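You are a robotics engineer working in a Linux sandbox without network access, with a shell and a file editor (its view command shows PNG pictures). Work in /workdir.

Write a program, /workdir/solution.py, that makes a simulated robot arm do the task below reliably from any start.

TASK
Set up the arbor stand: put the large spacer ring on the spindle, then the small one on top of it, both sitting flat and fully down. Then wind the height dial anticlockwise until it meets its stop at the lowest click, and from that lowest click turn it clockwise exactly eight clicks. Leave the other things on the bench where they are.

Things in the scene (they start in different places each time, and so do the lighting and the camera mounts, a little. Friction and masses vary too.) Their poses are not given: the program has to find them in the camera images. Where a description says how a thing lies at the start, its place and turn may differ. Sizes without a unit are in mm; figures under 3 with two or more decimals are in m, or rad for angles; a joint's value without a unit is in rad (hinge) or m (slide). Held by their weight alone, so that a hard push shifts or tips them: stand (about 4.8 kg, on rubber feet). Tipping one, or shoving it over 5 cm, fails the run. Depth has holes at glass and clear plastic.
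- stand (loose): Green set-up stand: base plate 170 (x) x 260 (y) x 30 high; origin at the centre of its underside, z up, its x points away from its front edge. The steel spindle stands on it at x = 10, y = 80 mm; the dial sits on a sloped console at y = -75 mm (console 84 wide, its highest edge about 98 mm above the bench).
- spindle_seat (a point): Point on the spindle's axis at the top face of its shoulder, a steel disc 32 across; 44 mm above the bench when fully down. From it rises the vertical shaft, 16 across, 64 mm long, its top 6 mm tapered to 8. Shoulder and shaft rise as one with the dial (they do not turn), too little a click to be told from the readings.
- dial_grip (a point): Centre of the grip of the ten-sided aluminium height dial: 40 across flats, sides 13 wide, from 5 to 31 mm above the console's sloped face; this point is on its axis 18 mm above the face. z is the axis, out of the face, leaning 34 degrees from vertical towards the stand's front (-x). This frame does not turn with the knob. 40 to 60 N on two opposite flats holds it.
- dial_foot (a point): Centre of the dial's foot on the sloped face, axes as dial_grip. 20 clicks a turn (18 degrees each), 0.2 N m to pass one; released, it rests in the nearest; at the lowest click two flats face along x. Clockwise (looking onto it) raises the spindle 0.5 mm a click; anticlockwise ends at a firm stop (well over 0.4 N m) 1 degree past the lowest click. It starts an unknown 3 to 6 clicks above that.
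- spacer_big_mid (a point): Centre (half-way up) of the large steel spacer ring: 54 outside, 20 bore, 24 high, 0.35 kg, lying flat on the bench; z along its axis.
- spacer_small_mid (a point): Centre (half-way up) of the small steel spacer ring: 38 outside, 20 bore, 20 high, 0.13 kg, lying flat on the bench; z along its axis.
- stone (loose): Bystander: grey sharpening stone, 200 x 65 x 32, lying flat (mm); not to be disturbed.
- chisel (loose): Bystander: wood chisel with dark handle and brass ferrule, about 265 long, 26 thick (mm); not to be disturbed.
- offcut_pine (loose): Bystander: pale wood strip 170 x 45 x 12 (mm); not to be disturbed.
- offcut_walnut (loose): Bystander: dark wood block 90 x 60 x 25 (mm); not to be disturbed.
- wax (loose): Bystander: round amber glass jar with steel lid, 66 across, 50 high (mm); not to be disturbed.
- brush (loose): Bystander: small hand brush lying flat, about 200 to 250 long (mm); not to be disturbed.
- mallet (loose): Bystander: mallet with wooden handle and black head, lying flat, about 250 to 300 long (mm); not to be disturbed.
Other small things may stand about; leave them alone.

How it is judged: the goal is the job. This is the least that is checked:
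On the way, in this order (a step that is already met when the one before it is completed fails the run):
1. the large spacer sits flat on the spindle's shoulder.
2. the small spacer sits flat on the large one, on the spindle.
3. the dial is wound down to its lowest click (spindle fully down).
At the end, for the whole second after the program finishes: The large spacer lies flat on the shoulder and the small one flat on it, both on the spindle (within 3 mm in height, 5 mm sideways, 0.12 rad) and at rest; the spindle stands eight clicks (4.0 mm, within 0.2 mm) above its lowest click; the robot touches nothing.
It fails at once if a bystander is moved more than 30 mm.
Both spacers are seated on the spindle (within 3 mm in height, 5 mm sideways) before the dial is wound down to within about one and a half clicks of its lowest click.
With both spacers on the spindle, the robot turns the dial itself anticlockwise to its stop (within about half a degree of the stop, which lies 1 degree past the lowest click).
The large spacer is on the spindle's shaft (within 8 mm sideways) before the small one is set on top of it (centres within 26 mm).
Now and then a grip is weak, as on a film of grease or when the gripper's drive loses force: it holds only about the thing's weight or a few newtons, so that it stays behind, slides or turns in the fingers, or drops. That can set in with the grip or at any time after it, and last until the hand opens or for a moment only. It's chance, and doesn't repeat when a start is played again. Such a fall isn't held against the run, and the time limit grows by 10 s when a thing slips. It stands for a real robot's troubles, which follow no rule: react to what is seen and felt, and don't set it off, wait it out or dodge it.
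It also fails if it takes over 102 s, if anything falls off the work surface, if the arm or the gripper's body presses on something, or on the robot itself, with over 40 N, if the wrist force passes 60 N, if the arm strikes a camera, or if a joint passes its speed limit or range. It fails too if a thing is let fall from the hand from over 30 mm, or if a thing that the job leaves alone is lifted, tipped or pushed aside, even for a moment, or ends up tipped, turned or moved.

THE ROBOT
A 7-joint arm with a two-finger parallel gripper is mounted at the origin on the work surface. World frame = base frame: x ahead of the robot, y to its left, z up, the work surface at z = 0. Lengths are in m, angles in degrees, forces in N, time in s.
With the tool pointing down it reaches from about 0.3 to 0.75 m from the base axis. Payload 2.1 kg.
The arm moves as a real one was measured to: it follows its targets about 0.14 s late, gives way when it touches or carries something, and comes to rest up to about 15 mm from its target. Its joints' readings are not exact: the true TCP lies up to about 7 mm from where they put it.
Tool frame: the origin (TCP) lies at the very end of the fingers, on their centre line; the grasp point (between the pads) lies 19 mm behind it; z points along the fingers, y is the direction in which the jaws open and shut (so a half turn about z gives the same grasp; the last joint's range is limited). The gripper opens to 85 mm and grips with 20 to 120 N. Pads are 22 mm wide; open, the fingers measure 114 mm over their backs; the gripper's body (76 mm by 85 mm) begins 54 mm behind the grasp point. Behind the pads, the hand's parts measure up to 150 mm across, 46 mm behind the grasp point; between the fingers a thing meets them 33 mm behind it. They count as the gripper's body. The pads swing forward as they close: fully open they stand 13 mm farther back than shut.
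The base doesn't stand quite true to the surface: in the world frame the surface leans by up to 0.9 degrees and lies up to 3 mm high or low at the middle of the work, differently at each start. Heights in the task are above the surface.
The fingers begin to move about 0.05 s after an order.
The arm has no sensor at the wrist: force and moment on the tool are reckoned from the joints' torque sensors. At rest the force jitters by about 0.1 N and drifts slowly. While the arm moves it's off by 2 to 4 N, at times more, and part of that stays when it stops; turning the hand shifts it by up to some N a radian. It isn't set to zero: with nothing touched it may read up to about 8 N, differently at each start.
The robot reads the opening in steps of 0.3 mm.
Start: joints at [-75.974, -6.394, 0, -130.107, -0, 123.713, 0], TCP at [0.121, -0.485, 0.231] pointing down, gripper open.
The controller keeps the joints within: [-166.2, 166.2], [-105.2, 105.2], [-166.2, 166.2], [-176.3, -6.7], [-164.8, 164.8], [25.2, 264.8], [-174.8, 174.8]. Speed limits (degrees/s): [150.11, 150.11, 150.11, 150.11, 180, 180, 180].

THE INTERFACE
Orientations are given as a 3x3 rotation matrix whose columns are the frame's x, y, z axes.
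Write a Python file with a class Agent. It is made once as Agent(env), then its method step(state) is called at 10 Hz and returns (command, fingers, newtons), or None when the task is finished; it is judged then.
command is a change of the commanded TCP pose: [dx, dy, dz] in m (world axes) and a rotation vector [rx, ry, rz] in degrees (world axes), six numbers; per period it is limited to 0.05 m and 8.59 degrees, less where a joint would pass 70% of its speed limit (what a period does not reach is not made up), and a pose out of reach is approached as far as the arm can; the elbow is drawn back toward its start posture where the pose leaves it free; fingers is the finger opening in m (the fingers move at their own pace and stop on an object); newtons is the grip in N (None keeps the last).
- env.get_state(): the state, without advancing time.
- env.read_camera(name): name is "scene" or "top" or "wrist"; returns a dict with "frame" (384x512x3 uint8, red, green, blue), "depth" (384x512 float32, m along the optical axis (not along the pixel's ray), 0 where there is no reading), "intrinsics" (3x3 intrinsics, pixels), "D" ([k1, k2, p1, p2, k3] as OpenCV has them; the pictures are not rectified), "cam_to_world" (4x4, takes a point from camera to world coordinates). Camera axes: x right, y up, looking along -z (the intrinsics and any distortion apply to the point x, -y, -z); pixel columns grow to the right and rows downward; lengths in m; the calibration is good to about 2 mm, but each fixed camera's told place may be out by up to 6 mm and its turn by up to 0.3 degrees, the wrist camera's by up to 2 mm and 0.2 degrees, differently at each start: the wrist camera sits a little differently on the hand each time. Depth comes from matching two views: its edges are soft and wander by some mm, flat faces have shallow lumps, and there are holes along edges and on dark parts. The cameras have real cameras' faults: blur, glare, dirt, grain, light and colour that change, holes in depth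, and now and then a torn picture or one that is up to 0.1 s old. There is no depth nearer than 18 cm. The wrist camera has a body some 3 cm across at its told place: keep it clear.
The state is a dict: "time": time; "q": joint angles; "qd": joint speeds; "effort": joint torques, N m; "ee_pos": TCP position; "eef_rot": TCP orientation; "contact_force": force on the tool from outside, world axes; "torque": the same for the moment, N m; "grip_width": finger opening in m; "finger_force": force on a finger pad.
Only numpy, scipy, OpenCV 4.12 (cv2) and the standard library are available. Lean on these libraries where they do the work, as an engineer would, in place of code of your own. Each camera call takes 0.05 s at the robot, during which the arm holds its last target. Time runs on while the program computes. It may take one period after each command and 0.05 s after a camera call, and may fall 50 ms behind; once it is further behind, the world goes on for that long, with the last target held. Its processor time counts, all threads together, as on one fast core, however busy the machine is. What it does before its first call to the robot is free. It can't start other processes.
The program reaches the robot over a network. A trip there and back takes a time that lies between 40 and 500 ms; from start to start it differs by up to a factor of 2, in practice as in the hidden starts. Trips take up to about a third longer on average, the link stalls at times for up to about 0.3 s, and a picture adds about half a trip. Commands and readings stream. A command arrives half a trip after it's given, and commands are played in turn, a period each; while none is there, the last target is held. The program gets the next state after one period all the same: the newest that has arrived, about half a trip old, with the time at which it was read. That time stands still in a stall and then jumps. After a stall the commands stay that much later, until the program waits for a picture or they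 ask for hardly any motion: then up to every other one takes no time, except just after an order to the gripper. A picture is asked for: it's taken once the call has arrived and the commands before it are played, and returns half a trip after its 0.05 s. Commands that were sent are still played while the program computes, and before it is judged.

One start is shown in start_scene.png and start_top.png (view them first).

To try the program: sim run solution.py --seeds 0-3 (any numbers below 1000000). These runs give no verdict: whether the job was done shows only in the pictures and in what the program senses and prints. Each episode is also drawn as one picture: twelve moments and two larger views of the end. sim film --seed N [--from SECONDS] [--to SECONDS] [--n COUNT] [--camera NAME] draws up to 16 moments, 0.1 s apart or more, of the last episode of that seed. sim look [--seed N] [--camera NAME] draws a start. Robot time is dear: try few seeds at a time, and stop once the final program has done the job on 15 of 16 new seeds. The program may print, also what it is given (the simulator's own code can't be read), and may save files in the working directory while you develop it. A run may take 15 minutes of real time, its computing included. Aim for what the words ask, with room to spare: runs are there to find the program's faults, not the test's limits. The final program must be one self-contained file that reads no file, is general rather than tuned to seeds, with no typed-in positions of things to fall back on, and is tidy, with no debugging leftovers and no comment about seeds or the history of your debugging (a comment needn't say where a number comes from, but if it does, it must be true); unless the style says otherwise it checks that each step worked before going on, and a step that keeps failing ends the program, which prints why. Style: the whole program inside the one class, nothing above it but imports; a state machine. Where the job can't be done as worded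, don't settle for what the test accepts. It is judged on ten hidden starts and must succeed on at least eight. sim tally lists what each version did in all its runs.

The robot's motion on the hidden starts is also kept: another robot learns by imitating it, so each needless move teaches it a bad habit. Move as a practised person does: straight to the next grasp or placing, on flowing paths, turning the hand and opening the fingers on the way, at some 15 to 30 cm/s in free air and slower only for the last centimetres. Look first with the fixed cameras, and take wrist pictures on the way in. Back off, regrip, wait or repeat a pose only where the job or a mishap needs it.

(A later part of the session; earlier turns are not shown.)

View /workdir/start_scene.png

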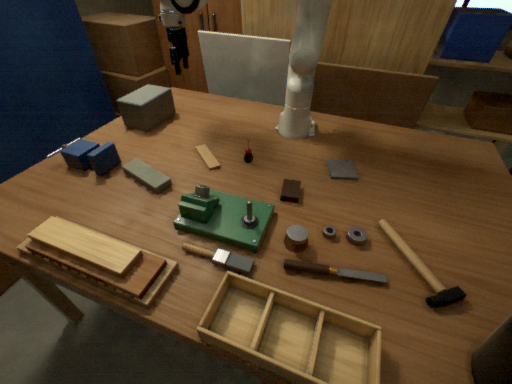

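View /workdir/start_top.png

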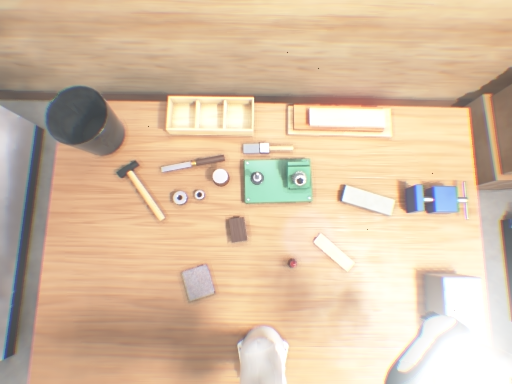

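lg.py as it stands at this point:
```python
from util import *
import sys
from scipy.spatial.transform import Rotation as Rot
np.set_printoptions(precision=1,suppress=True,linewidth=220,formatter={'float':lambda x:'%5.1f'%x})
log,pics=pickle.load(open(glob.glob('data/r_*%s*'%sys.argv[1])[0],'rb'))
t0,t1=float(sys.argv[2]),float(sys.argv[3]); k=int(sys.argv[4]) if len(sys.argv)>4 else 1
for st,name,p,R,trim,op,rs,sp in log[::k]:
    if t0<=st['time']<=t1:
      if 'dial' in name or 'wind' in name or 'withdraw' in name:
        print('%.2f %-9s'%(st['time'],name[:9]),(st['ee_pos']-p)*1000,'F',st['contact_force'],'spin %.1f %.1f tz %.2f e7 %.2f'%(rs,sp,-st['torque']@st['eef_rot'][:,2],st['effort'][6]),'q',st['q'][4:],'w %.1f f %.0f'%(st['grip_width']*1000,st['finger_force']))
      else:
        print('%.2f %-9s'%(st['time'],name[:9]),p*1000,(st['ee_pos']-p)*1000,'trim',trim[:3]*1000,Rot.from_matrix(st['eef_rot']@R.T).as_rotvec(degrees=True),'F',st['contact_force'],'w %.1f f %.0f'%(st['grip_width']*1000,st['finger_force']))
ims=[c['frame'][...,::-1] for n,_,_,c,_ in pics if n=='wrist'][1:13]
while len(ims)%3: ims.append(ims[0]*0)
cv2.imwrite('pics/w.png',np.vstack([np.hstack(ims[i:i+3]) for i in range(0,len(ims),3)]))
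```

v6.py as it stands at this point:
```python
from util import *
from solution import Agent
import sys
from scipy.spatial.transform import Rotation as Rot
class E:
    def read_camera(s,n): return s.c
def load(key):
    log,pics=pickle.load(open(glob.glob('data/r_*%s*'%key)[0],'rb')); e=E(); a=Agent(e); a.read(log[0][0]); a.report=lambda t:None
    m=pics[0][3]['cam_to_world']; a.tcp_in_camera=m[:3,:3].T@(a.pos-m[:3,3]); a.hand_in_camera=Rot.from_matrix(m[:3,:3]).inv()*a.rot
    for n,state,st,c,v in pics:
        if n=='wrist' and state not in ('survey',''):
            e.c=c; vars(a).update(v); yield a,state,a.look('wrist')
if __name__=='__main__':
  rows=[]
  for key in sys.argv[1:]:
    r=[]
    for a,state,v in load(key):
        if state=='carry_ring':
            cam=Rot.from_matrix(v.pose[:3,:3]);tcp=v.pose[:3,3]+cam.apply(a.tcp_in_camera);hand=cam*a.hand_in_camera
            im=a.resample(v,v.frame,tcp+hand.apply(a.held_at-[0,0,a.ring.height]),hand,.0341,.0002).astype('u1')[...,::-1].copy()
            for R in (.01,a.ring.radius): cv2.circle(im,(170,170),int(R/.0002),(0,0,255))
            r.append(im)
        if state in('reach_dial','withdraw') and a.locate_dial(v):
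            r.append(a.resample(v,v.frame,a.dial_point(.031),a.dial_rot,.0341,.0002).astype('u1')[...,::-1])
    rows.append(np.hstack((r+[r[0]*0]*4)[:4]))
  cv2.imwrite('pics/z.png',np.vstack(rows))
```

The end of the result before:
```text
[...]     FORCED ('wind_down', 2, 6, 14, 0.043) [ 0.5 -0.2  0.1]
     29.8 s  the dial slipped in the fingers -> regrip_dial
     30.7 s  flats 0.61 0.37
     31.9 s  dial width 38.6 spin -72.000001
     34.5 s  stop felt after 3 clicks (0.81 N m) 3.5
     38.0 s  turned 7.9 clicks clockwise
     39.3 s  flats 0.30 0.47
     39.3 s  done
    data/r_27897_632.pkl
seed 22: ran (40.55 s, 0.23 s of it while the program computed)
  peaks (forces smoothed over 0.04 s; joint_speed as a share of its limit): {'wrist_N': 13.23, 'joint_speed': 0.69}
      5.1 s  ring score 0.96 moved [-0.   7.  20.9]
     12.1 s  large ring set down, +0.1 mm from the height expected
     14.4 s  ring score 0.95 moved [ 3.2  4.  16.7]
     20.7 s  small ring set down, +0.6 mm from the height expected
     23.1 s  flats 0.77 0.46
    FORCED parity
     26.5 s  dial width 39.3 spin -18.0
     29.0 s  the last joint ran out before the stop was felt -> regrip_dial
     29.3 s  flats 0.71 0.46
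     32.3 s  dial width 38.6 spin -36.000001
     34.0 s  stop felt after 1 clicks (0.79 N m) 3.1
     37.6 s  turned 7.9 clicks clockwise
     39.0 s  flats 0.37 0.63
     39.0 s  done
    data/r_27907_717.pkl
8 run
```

```bash
cd /workdir; python3 lg.py _717 25.8 32.5; python3 v6.py 22238 26567 22240 32636
```

View /workdir/pics/z.png

```bash
cd /workdir; ls -t pics | head -12; sim film --seed 16 --from 9.8 --to 12.5 --n 12
```

```text
25.84 grip_dial [  0.5   0.8   5.0] F [  0.5  -3.1  -5.5] spin -18.0 -17.5 tz -0.27 e7 0.09 q [111.0 177.7 -87.6] w 75.9 f 0
25.94 grip_dial [  0.5   0.6   4.3] F [  0.6  -3.6  -4.8] spin -18.0 -17.6 tz -0.39 e7 -0.01 q [111.1 177.5 -87.4] w 75.9 f 0
26.04 grip_dial [  0.4   0.5   3.3] F [  0.4  -3.1  -4.2] spin -18.0 -17.6 tz -0.31 e7 0.04 q [111.1 177.3 -87.2] w 75.9 f 0
26.14 grip_dial [  0.4   0.6   2.4] F [ -0.0  -3.7  -4.7] spin -18.0 -17.6 tz -0.38 e7 -0.01 q [111.1 177.1 -87.1] w 75.9 f 0
26.24 grip_dial [  0.5   0.7   2.0] F [  0.1  -4.2  -4.2] spin -18.0 -17.6 tz -0.49 e7 -0.11 q [111.1 177.0 -86.9] w 69.2 f 0
26.34 grip_dial [  0.7   0.8   1.9] F [  0.4  -3.8  -4.7] spin -18.0 -17.7 tz -0.43 e7 -0.07 q [111.1 176.8 -86.7] w 54.8 f 0
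26.44 grip_dial [ -0.8  -2.6   2.1] F [-15.3   5.4  14.4] spin -18.0 -17.8 tz -0.55 e7 -0.22 q [111.1 177.1 -86.6] w 39.6 f 54
26.54 wind_down [ -1.0  -2.3   2.5] F [ -1.6  -3.8  -4.2] spin -17.2 -17.8 tz -0.41 e7 -0.02 q [111.2 177.0 -86.5] w 39.3 f 60
26.64 wind_down [ -1.0  -2.3   2.5] F [ -2.3  -3.6  -3.9] spin -15.0 -17.8 tz -0.38 e7 -0.01 q [111.2 177.0 -86.4] w 39.3 f 60
26.74 wind_down [ -1.0  -2.3   2.5] F [ -2.5  -3.5  -3.8] spin -11.3 -17.7 tz -0.38 e7 -0.15 q [111.2 176.9 -86.3] w 39.3 f 60
26.84 wind_down [ -1.0  -2.3   2.5] F [ -2.5  -3.8  -3.6] spin -6.4 -17.6 tz -0.42 e7 -0.92 q [111.2 176.8 -86.3] w 39.3 f 60
26.94 wind_down [ -1.0  -2.2   2.5] F [ -3.0  -4.9  -5.3] spin -1.4 -16.5 tz -0.51 e7 -0.99 q [111.2 176.8 -87.3] w 39.3 f 60
27.04 wind_down [ -0.9  -2.1   2.5] F [ -3.9  -3.8  -4.7] spin 3.6 -13.7 tz -0.38 e7 -0.82 q [111.2 176.6 -89.7] w 39.3 f 60
27.14 wind_down [ -0.9  -1.9   2.5] F [ -3.5  -3.8  -4.8] spin 8.5 -9.8 tz -0.22 e7 -0.63 q [111.2 176.4 -93.4] w 39.3 f 60
27.24 wind_down [ -0.9  -1.7   2.5] F [ -3.2  -4.4  -4.4] spin 13.5 -5.1 tz -0.12 e7 -0.47 q [111.2 176.3 -97.8] w 39.3 f 60
27.34 wind_down [ -0.8  -1.4   2.5] F [ -2.4  -5.2  -4.3] spin 18.5 -0.2 tz -0.41 e7 -0.76 q [111.2 176.1 -102.3] w 39.3 f 60
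27.43 wind_down [ -0.8  -1.2   2.4] F [ -2.4  -4.6  -4.6] spin 23.5 4.1 tz -0.35 e7 -0.72 q [111.2 175.9 -106.4] w 39.3 f 60
27.54 wind_down [ -0.8  -1.0   2.4] F [ -2.8  -5.1  -4.2] spin 28.5 9.4 tz -0.18 e7 -0.55 q [111.2 175.7 -111.3] w 39.3 f 60
27.64 wind_down [ -0.9  -0.8   2.3] F [ -2.6  -4.7  -4.4] spin 33.5 14.5 tz 0.06 e7 -0.27 q [111.2 175.5 -116.2] w 39.3 f 60
27.74 wind_down [ -0.9  -0.6   2.2] F [ -2.5  -3.9  -5.2] spin 38.4 19.5 tz 0.03 e7 -0.27 q [111.2 175.3 -120.8] w 39.3 f 60
27.84 wind_down [ -1.0  -0.4   2.1] F [ -2.8  -4.8  -4.2] spin 43.4 24.3 tz -0.05 e7 -0.44 q [111.2 175.1 -125.4] w 39.3 f 60
27.93 wind_down [ -1.1  -0.2   2.0] F [ -1.8  -5.6  -3.7] spin 48.4 29.1 tz -0.04 e7 -0.41 q [111.2 175.0 -129.8] w 39.3 f 60
28.04 wind_down [ -1.2   0.1   1.9] F [ -2.9  -5.0  -4.2] spin 53.3 34.7 tz 0.20 e7 -0.17 q [111.2 174.7 -135.1] w 39.3 f 60
28.14 wind_down [ -1.3   0.2   1.8] F [ -2.4  -3.2  -2.6] spin 57.0 39.6 tz -0.08 e7 -0.38 q [111.2 174.5 -139.7] w 39.3 f 60
28.24 wind_down [ -1.4   0.4   1.7] F [ -1.9  -5.0  -2.6] spin 59.2 44.6 tz 0.04 e7 -0.34 q [111.2 174.3 -144.4] w 39.3 f 60
28.34 wind_down [ -1.6   0.5   1.5] F [ -1.4  -4.7  -3.6] spin 60.0 49.6 tz 0.21 e7 -0.16 q [111.2 174.0 -149.0] w 39.3 f 60
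28.44 wind_down [ -1.7   0.6   1.5] F [ -2.1  -4.8  -3.9] spin 60.0 53.6 tz 0.30 e7 -0.02 q [111.2 173.9 -152.7] w 39.3 f 60
28.54 wind_down [ -1.7   0.6   1.4] F [ -2.9  -3.9  -1.6] spin 60.0 56.2 tz 0.15 e7 -0.16 q [111.2 173.8 -155.1] w 39.3 f 60
28.64 wind_down [ -1.7   0.7   1.3] F [ -2.7  -4.4  -2.6] spin 60.0 57.5 tz 0.22 e7 -0.09 q [111.2 173.8 -156.3] w 39.3 f 60
28.74 wind_down [ -1.8   0.7   1.3] F [ -2.3  -4.2  -3.4] spin 60.0 58.0 tz 0.21 e7 -0.20 q [111.2 173.8 -156.8] w 39.3 f 60
28.84 wind_down [ -1.8   0.7   1.3] F [ -2.6  -4.1  -2.9] spin 60.7 58.2 tz 0.24 e7 -0.15 q [111.2 173.8 -157.0] w 39.3 f 60
28.94 wind_down [ -1.8   0.6   1.3] F [ -2.6  -3.8  -2.8] spin 61.4 58.3 tz 0.21 e7 -0.22 q [111.2 173.8 -157.1] w 39.3 f 60
29.04 regrip_di [ -1.8   0.6   1.3] F [ -2.7  -3.7  -2.5] spin 62.1 58.5 tz 0.16 e7 -0.19 q [111.2 173.8 -157.3] w 39.3 f 60
29.14 regrip_di [ -1.8   0.7   1.3] F [ -2.8  -3.8  -2.5] spin 62.1 59.0 tz 0.31 e7 -0.14 q [111.3 173.8 -157.8] w 39.3 f 60
29.24 regrip_di [ -1.8   0.7   0.7] F [  1.2  -4.6  -3.5] spin 62.1 59.7 tz 0.34 e7 -0.02 q [111.3 173.6 -158.5] w 46.4 f 0
29.34 grip_dial [ -1.6   1.3   0.3] F [  1.8  -4.6  -4.3] spin 59.5 60.4 tz 0.37 e7 0.01 q [111.3 173.5 -159.2] w 59.5 f 0
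29.62 grip_dial [ -1.5   1.8   0.3] F [  1.4  -5.0  -5.1] spin 57.5 60.8 tz 0.48 e7 0.10 q [111.3 173.5 -159.6] w 60.1 f 0
29.73 grip_dial [ -1.2   2.4   0.2] F [  0.9  -4.8  -5.1] spin 53.9 60.8 tz 0.56 e7 0.82 q [111.3 173.4 -159.6] w 60.1 f 0
29.82 grip_dial [ -0.4   3.6  -0.2] F [  0.8  -4.5  -4.3] spin 49.1 60.1 tz 0.52 e7 0.90 q [111.4 172.9 -159.1] w 60.1 f 0
29.93 grip_dial [ -0.2   3.3  -0.5] F [  1.8  -3.4  -4.6] spin 44.1 58.3 tz 0.32 e7 0.71 q [111.4 172.6 -157.4] w 60.1 f 0
30.02 grip_dial [ -0.6   1.7  -1.4] F [  2.0  -3.5  -4.2] spin 39.2 55.1 tz 0.23 e7 0.63 q [111.4 172.5 -154.4] w 60.1 f 0
30.12 grip_dial [ -0.8   0.3  -3.2] F [  2.4  -2.8  -3.5] spin 34.3 50.7 tz 0.01 e7 0.34 q [111.4 172.5 -150.4] w 60.1 f 0
30.23 grip_dial [ -0.6  -0.5  -5.1] F [  1.0  -3.5  -4.7] spin 29.4 45.9 tz 0.28 e7 0.62 q [111.4 172.5 -146.0] w 60.1 f 0
30.32 grip_dial [  0.1  -0.8  -6.8] F [  1.1  -3.4  -3.9] spin 24.5 41.0 tz 0.14 e7 0.45 q [111.2 172.5 -141.2] w 60.1 f 0
30.43 grip_dial [  1.1  -0.3  -7.8] F [  1.2  -2.8  -4.4] spin 19.6 36.1 tz 0.15 e7 0.45 q [110.8 172.5 -136.3] w 60.1 f 0
30.52 grip_dial [  1.7   0.4  -7.6] F [  1.0  -4.6  -4.3] spin 14.7 31.2 tz 0.05 e7 0.40 q [110.5 172.7 -131.5] w 60.1 f 0
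30.62 grip_dial [  2.0   0.7  -6.3] F [  0.8  -3.6  -5.7] spin 9.7 26.3 tz 0.22 e7 0.49 q [110.4 173.0 -126.8] w 60.1 f 0
30.72 grip_dial [  2.3   0.8  -4.6] F [  0.3  -4.5  -4.5] spin 4.8 21.8 tz 0.02 e7 0.34 q [110.4 173.3 -122.7] w 60.1 f 0
30.82 grip_dial [  2.6   0.6  -2.6] F [  1.2  -4.0  -6.6] spin -0.1 16.5 tz 0.09 e7 0.41 q [110.4 173.6 -117.8] w 60.1 f 0
30.93 grip_dial [  2.8   0.3  -1.5] F [  1.9  -3.0  -6.5] spin -5.0 11.6 tz 0.03 e7 0.34 q [110.4 173.8 -113.3] w 60.1 f 0
31.02 grip_dial [  2.6  -0.0  -1.3] F [  1.1  -3.9  -5.9] spin -9.9 6.7 tz -0.10 e7 0.22 q [110.4 173.9 -108.7] w 60.1 f 0
31.12 grip_dial [  2.2  -0.2  -1.9] F [  1.1  -3.5  -5.7] spin -14.8 1.8 tz -0.14 e7 0.14 q [110.4 174.0 -104.1] w 60.1 f 0
31.23 grip_dial [  1.7  -0.2  -2.6] F [  0.5  -5.4  -6.5] spin -19.8 -3.0 tz -0.34 e7 0.03 q [110.4 174.1 -99.5] w 60.1 f 0
31.32 grip_dial [  1.3  -0.1  -3.1] F [  1.5  -3.4  -5.4] spin -24.7 -7.8 tz -0.29 e7 -0.01 q [110.4 174.2 -94.9] w 60.1 f 0
31.43 grip_dial [  1.1   0.2  -3.2] F [  0.0  -3.5  -5.4] spin -29.5 -12.6 tz -0.26 e7 0.00 q [110.4 174.4 -90.3] w 60.1 f 0
31.52 grip_dial [  1.1   0.3  -2.7] F [  0.9  -4.9  -6.3] spin -33.1 -17.3 tz -0.53 e7 -0.18 q [110.4 174.5 -85.7] w 60.1 f 0
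31.62 grip_dial [  1.0   0.3  -2.0] F [  1.4  -3.4  -5.9] spin -35.2 -22.1 tz -0.41 e7 -0.12 q [110.6 174.6 -81.4] w 60.1 f 0
31.73 grip_dial [  0.8   0.3  -1.5] F [  0.8  -5.2  -7.0] spin -36.0 -26.7 tz -0.69 e7 -0.38 q [111.1 174.7 -77.5] w 60.1 f 0
31.82 grip_dial [  0.6   0.1  -1.0] F [  0.5  -5.2  -7.4] spin -36.0 -30.3 tz -0.73 e7 -0.39 q [111.6 174.7 -74.4] w 60.1 f 0
31.93 grip_dial [  0.5  -0.2  -0.7] F [  0.1  -4.2  -7.2] spin -36.0 -32.8 tz -0.54 e7 -0.23 q [111.9 174.8 -72.2] w 60.1 f 0
32.02 grip_dial [  0.4  -0.3  -0.6] F [ -0.4  -4.5  -6.7] spin -36.0 -34.1 tz -0.65 e7 -0.33 q [111.9 174.8 -71.0] w 54.1 f 0
32.12 grip_dial [ -0.8  -2.0  -0.7] F [ -7.7   1.4   5.2] spin -36.0 -34.8 tz -0.57 e7 -0.25 q [111.9 175.1 -70.4] w 39.3 f 19
32.23 grip_dial [ -1.0  -1.9  -0.3] F [  1.7  -5.5 -11.2] spin -36.0 -35.1 tz -0.60 e7 -0.26 q [112.0 175.2 -70.2] w 38.6 f 61
32.33 wind_down [ -1.1  -1.9  -0.4] F [  2.0  -5.9 -11.2] spin -35.4 -35.2 tz -0.68 e7 -0.30 q [112.0 175.2 -70.1] w 38.6 f 61
32.42 wind_down [ -1.1  -2.0  -0.3] F [  2.1  -6.0 -11.4] spin -33.5 -35.2 tz -0.74 e7 -0.36 q [112.0 175.2 -70.0] w 38.6 f 61
```

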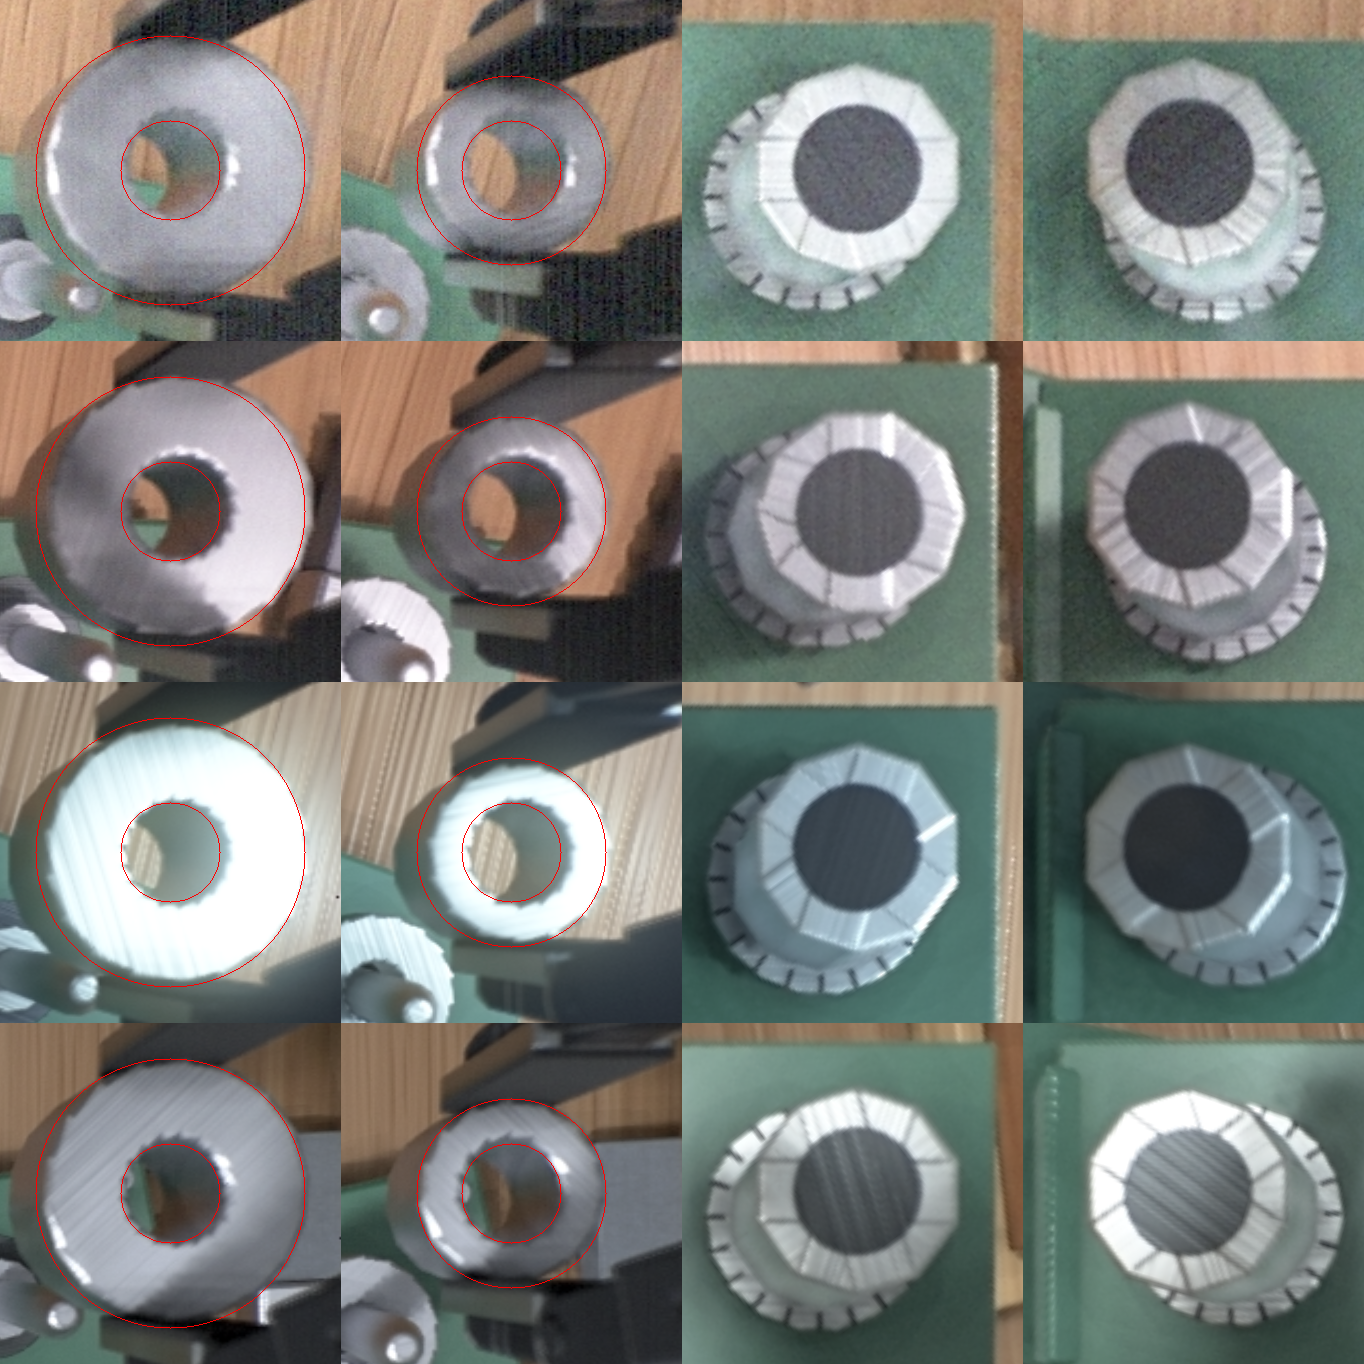

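```text
z.png
w.png
film_47_22.png
film_47_21.png
film_47_20.png
film_47_19.png
film_47_18.png
film_47_17.png
film_47_16.png
film_47_15.png
film_39_14.png
film_39_13.png
picture: /workdir/pics/part_0_16.png
```

View /workdir/pics/film_47_16.png

```bash
cd /workdir; python3 lg.py 29889 9.8 11.3
```

View /workdir/pics/w.png

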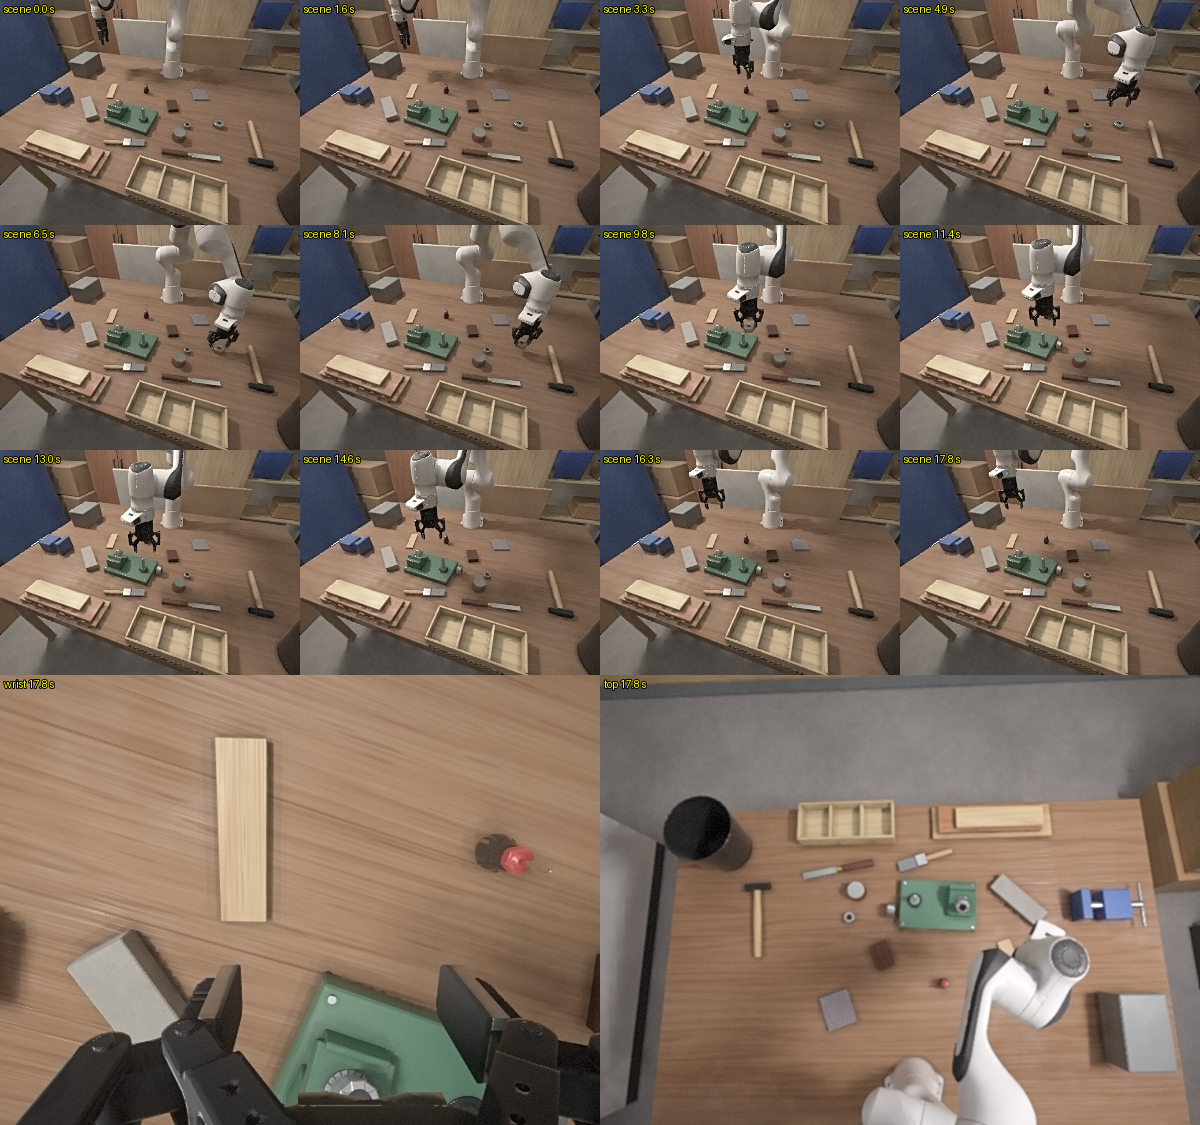

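```text
9.85 thread_ri [575.4  16.6 155.5] [ -5.1  -2.1 -10.1] trim [  2.7   2.7   6.1] [ -1.1   0.1  -0.5] F [  4.5   3.9  -1.3] w 52.4 f 48
10.21 thread_ri [577.6  10.3 155.6] [ -7.5   7.3 -10.2] trim [  3.2   1.5   7.2] [ -1.0   0.1  -0.2] F [  5.1   3.0  -2.1] w 52.4 f 48
10.31 thread_ri [581.2  -0.1 155.0] [-11.1  17.8  -9.7] trim [  3.7   1.7   8.3] [ -1.1   0.2  -0.2] F [  4.9   3.1  -1.9] w 53.8 f 14
10.41 thread_ri [581.2  -0.1 155.0] [ -8.9  18.2  -6.8] trim [  2.8   1.3   7.7] [ -0.8   0.1  -0.2] F [  4.9   3.1   0.2] w 60.1 f 0
10.51 thread_ri [581.2  -0.1 155.0] [ -4.6  16.0  -1.4] trim [  1.2   0.8   5.2] [ -0.6  -0.1  -0.1] F [  4.1   4.9   1.5] w 60.1 f 0
10.61 thread_ri [581.2  -0.1 155.0] [ -0.9   9.3   3.3] trim [  0.3   0.5   2.6] [ -0.4  -0.4  -0.1] F [  4.5   3.7   2.3] w 59.5 f 0
10.71 search_be [581.2  -0.1 155.0] [  0.9   1.7   5.6] trim [  0.3   0.5   2.6] [ -0.3  -0.5  -0.2] F [  6.0   3.3   2.5] w 45.7 f 0
10.81 search_be [581.2  -0.1 155.0] [  0.7  -2.5   5.5] trim [  0.3   0.5   2.6] [ -0.3  -0.4  -0.3] F [  4.7   3.9   2.7] w 30.6 f 0
10.91 search_be [581.2  -0.1 155.0] [  0.2  -2.8   4.4] trim [  0.3   0.5   2.6] [ -0.3  -0.3  -0.3] F [  4.1   4.7   3.5] w 17.1 f 0
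11.01 search_be [581.2  -0.1 155.0] [ -0.2  -1.4   2.8] trim [  0.3   0.5   2.6] [ -0.3  -0.1  -0.2] F [  4.5   4.1   2.8] w 31.2 f 0
11.11 search_be [581.2  -0.1 155.0] [ -0.5  -0.0   1.7] trim [  0.3   0.5   2.6] [ -0.2  -0.0  -0.0] F [  4.7   2.7   1.8] w 46.0 f 0
11.21 search_be [581.4  -0.1 157.2] [ -0.8   0.5  -0.8] trim [  0.3   0.5   2.6] [ -0.2   0.0   0.0] F [  6.2   2.7   1.8] w 60.8 f 0
```

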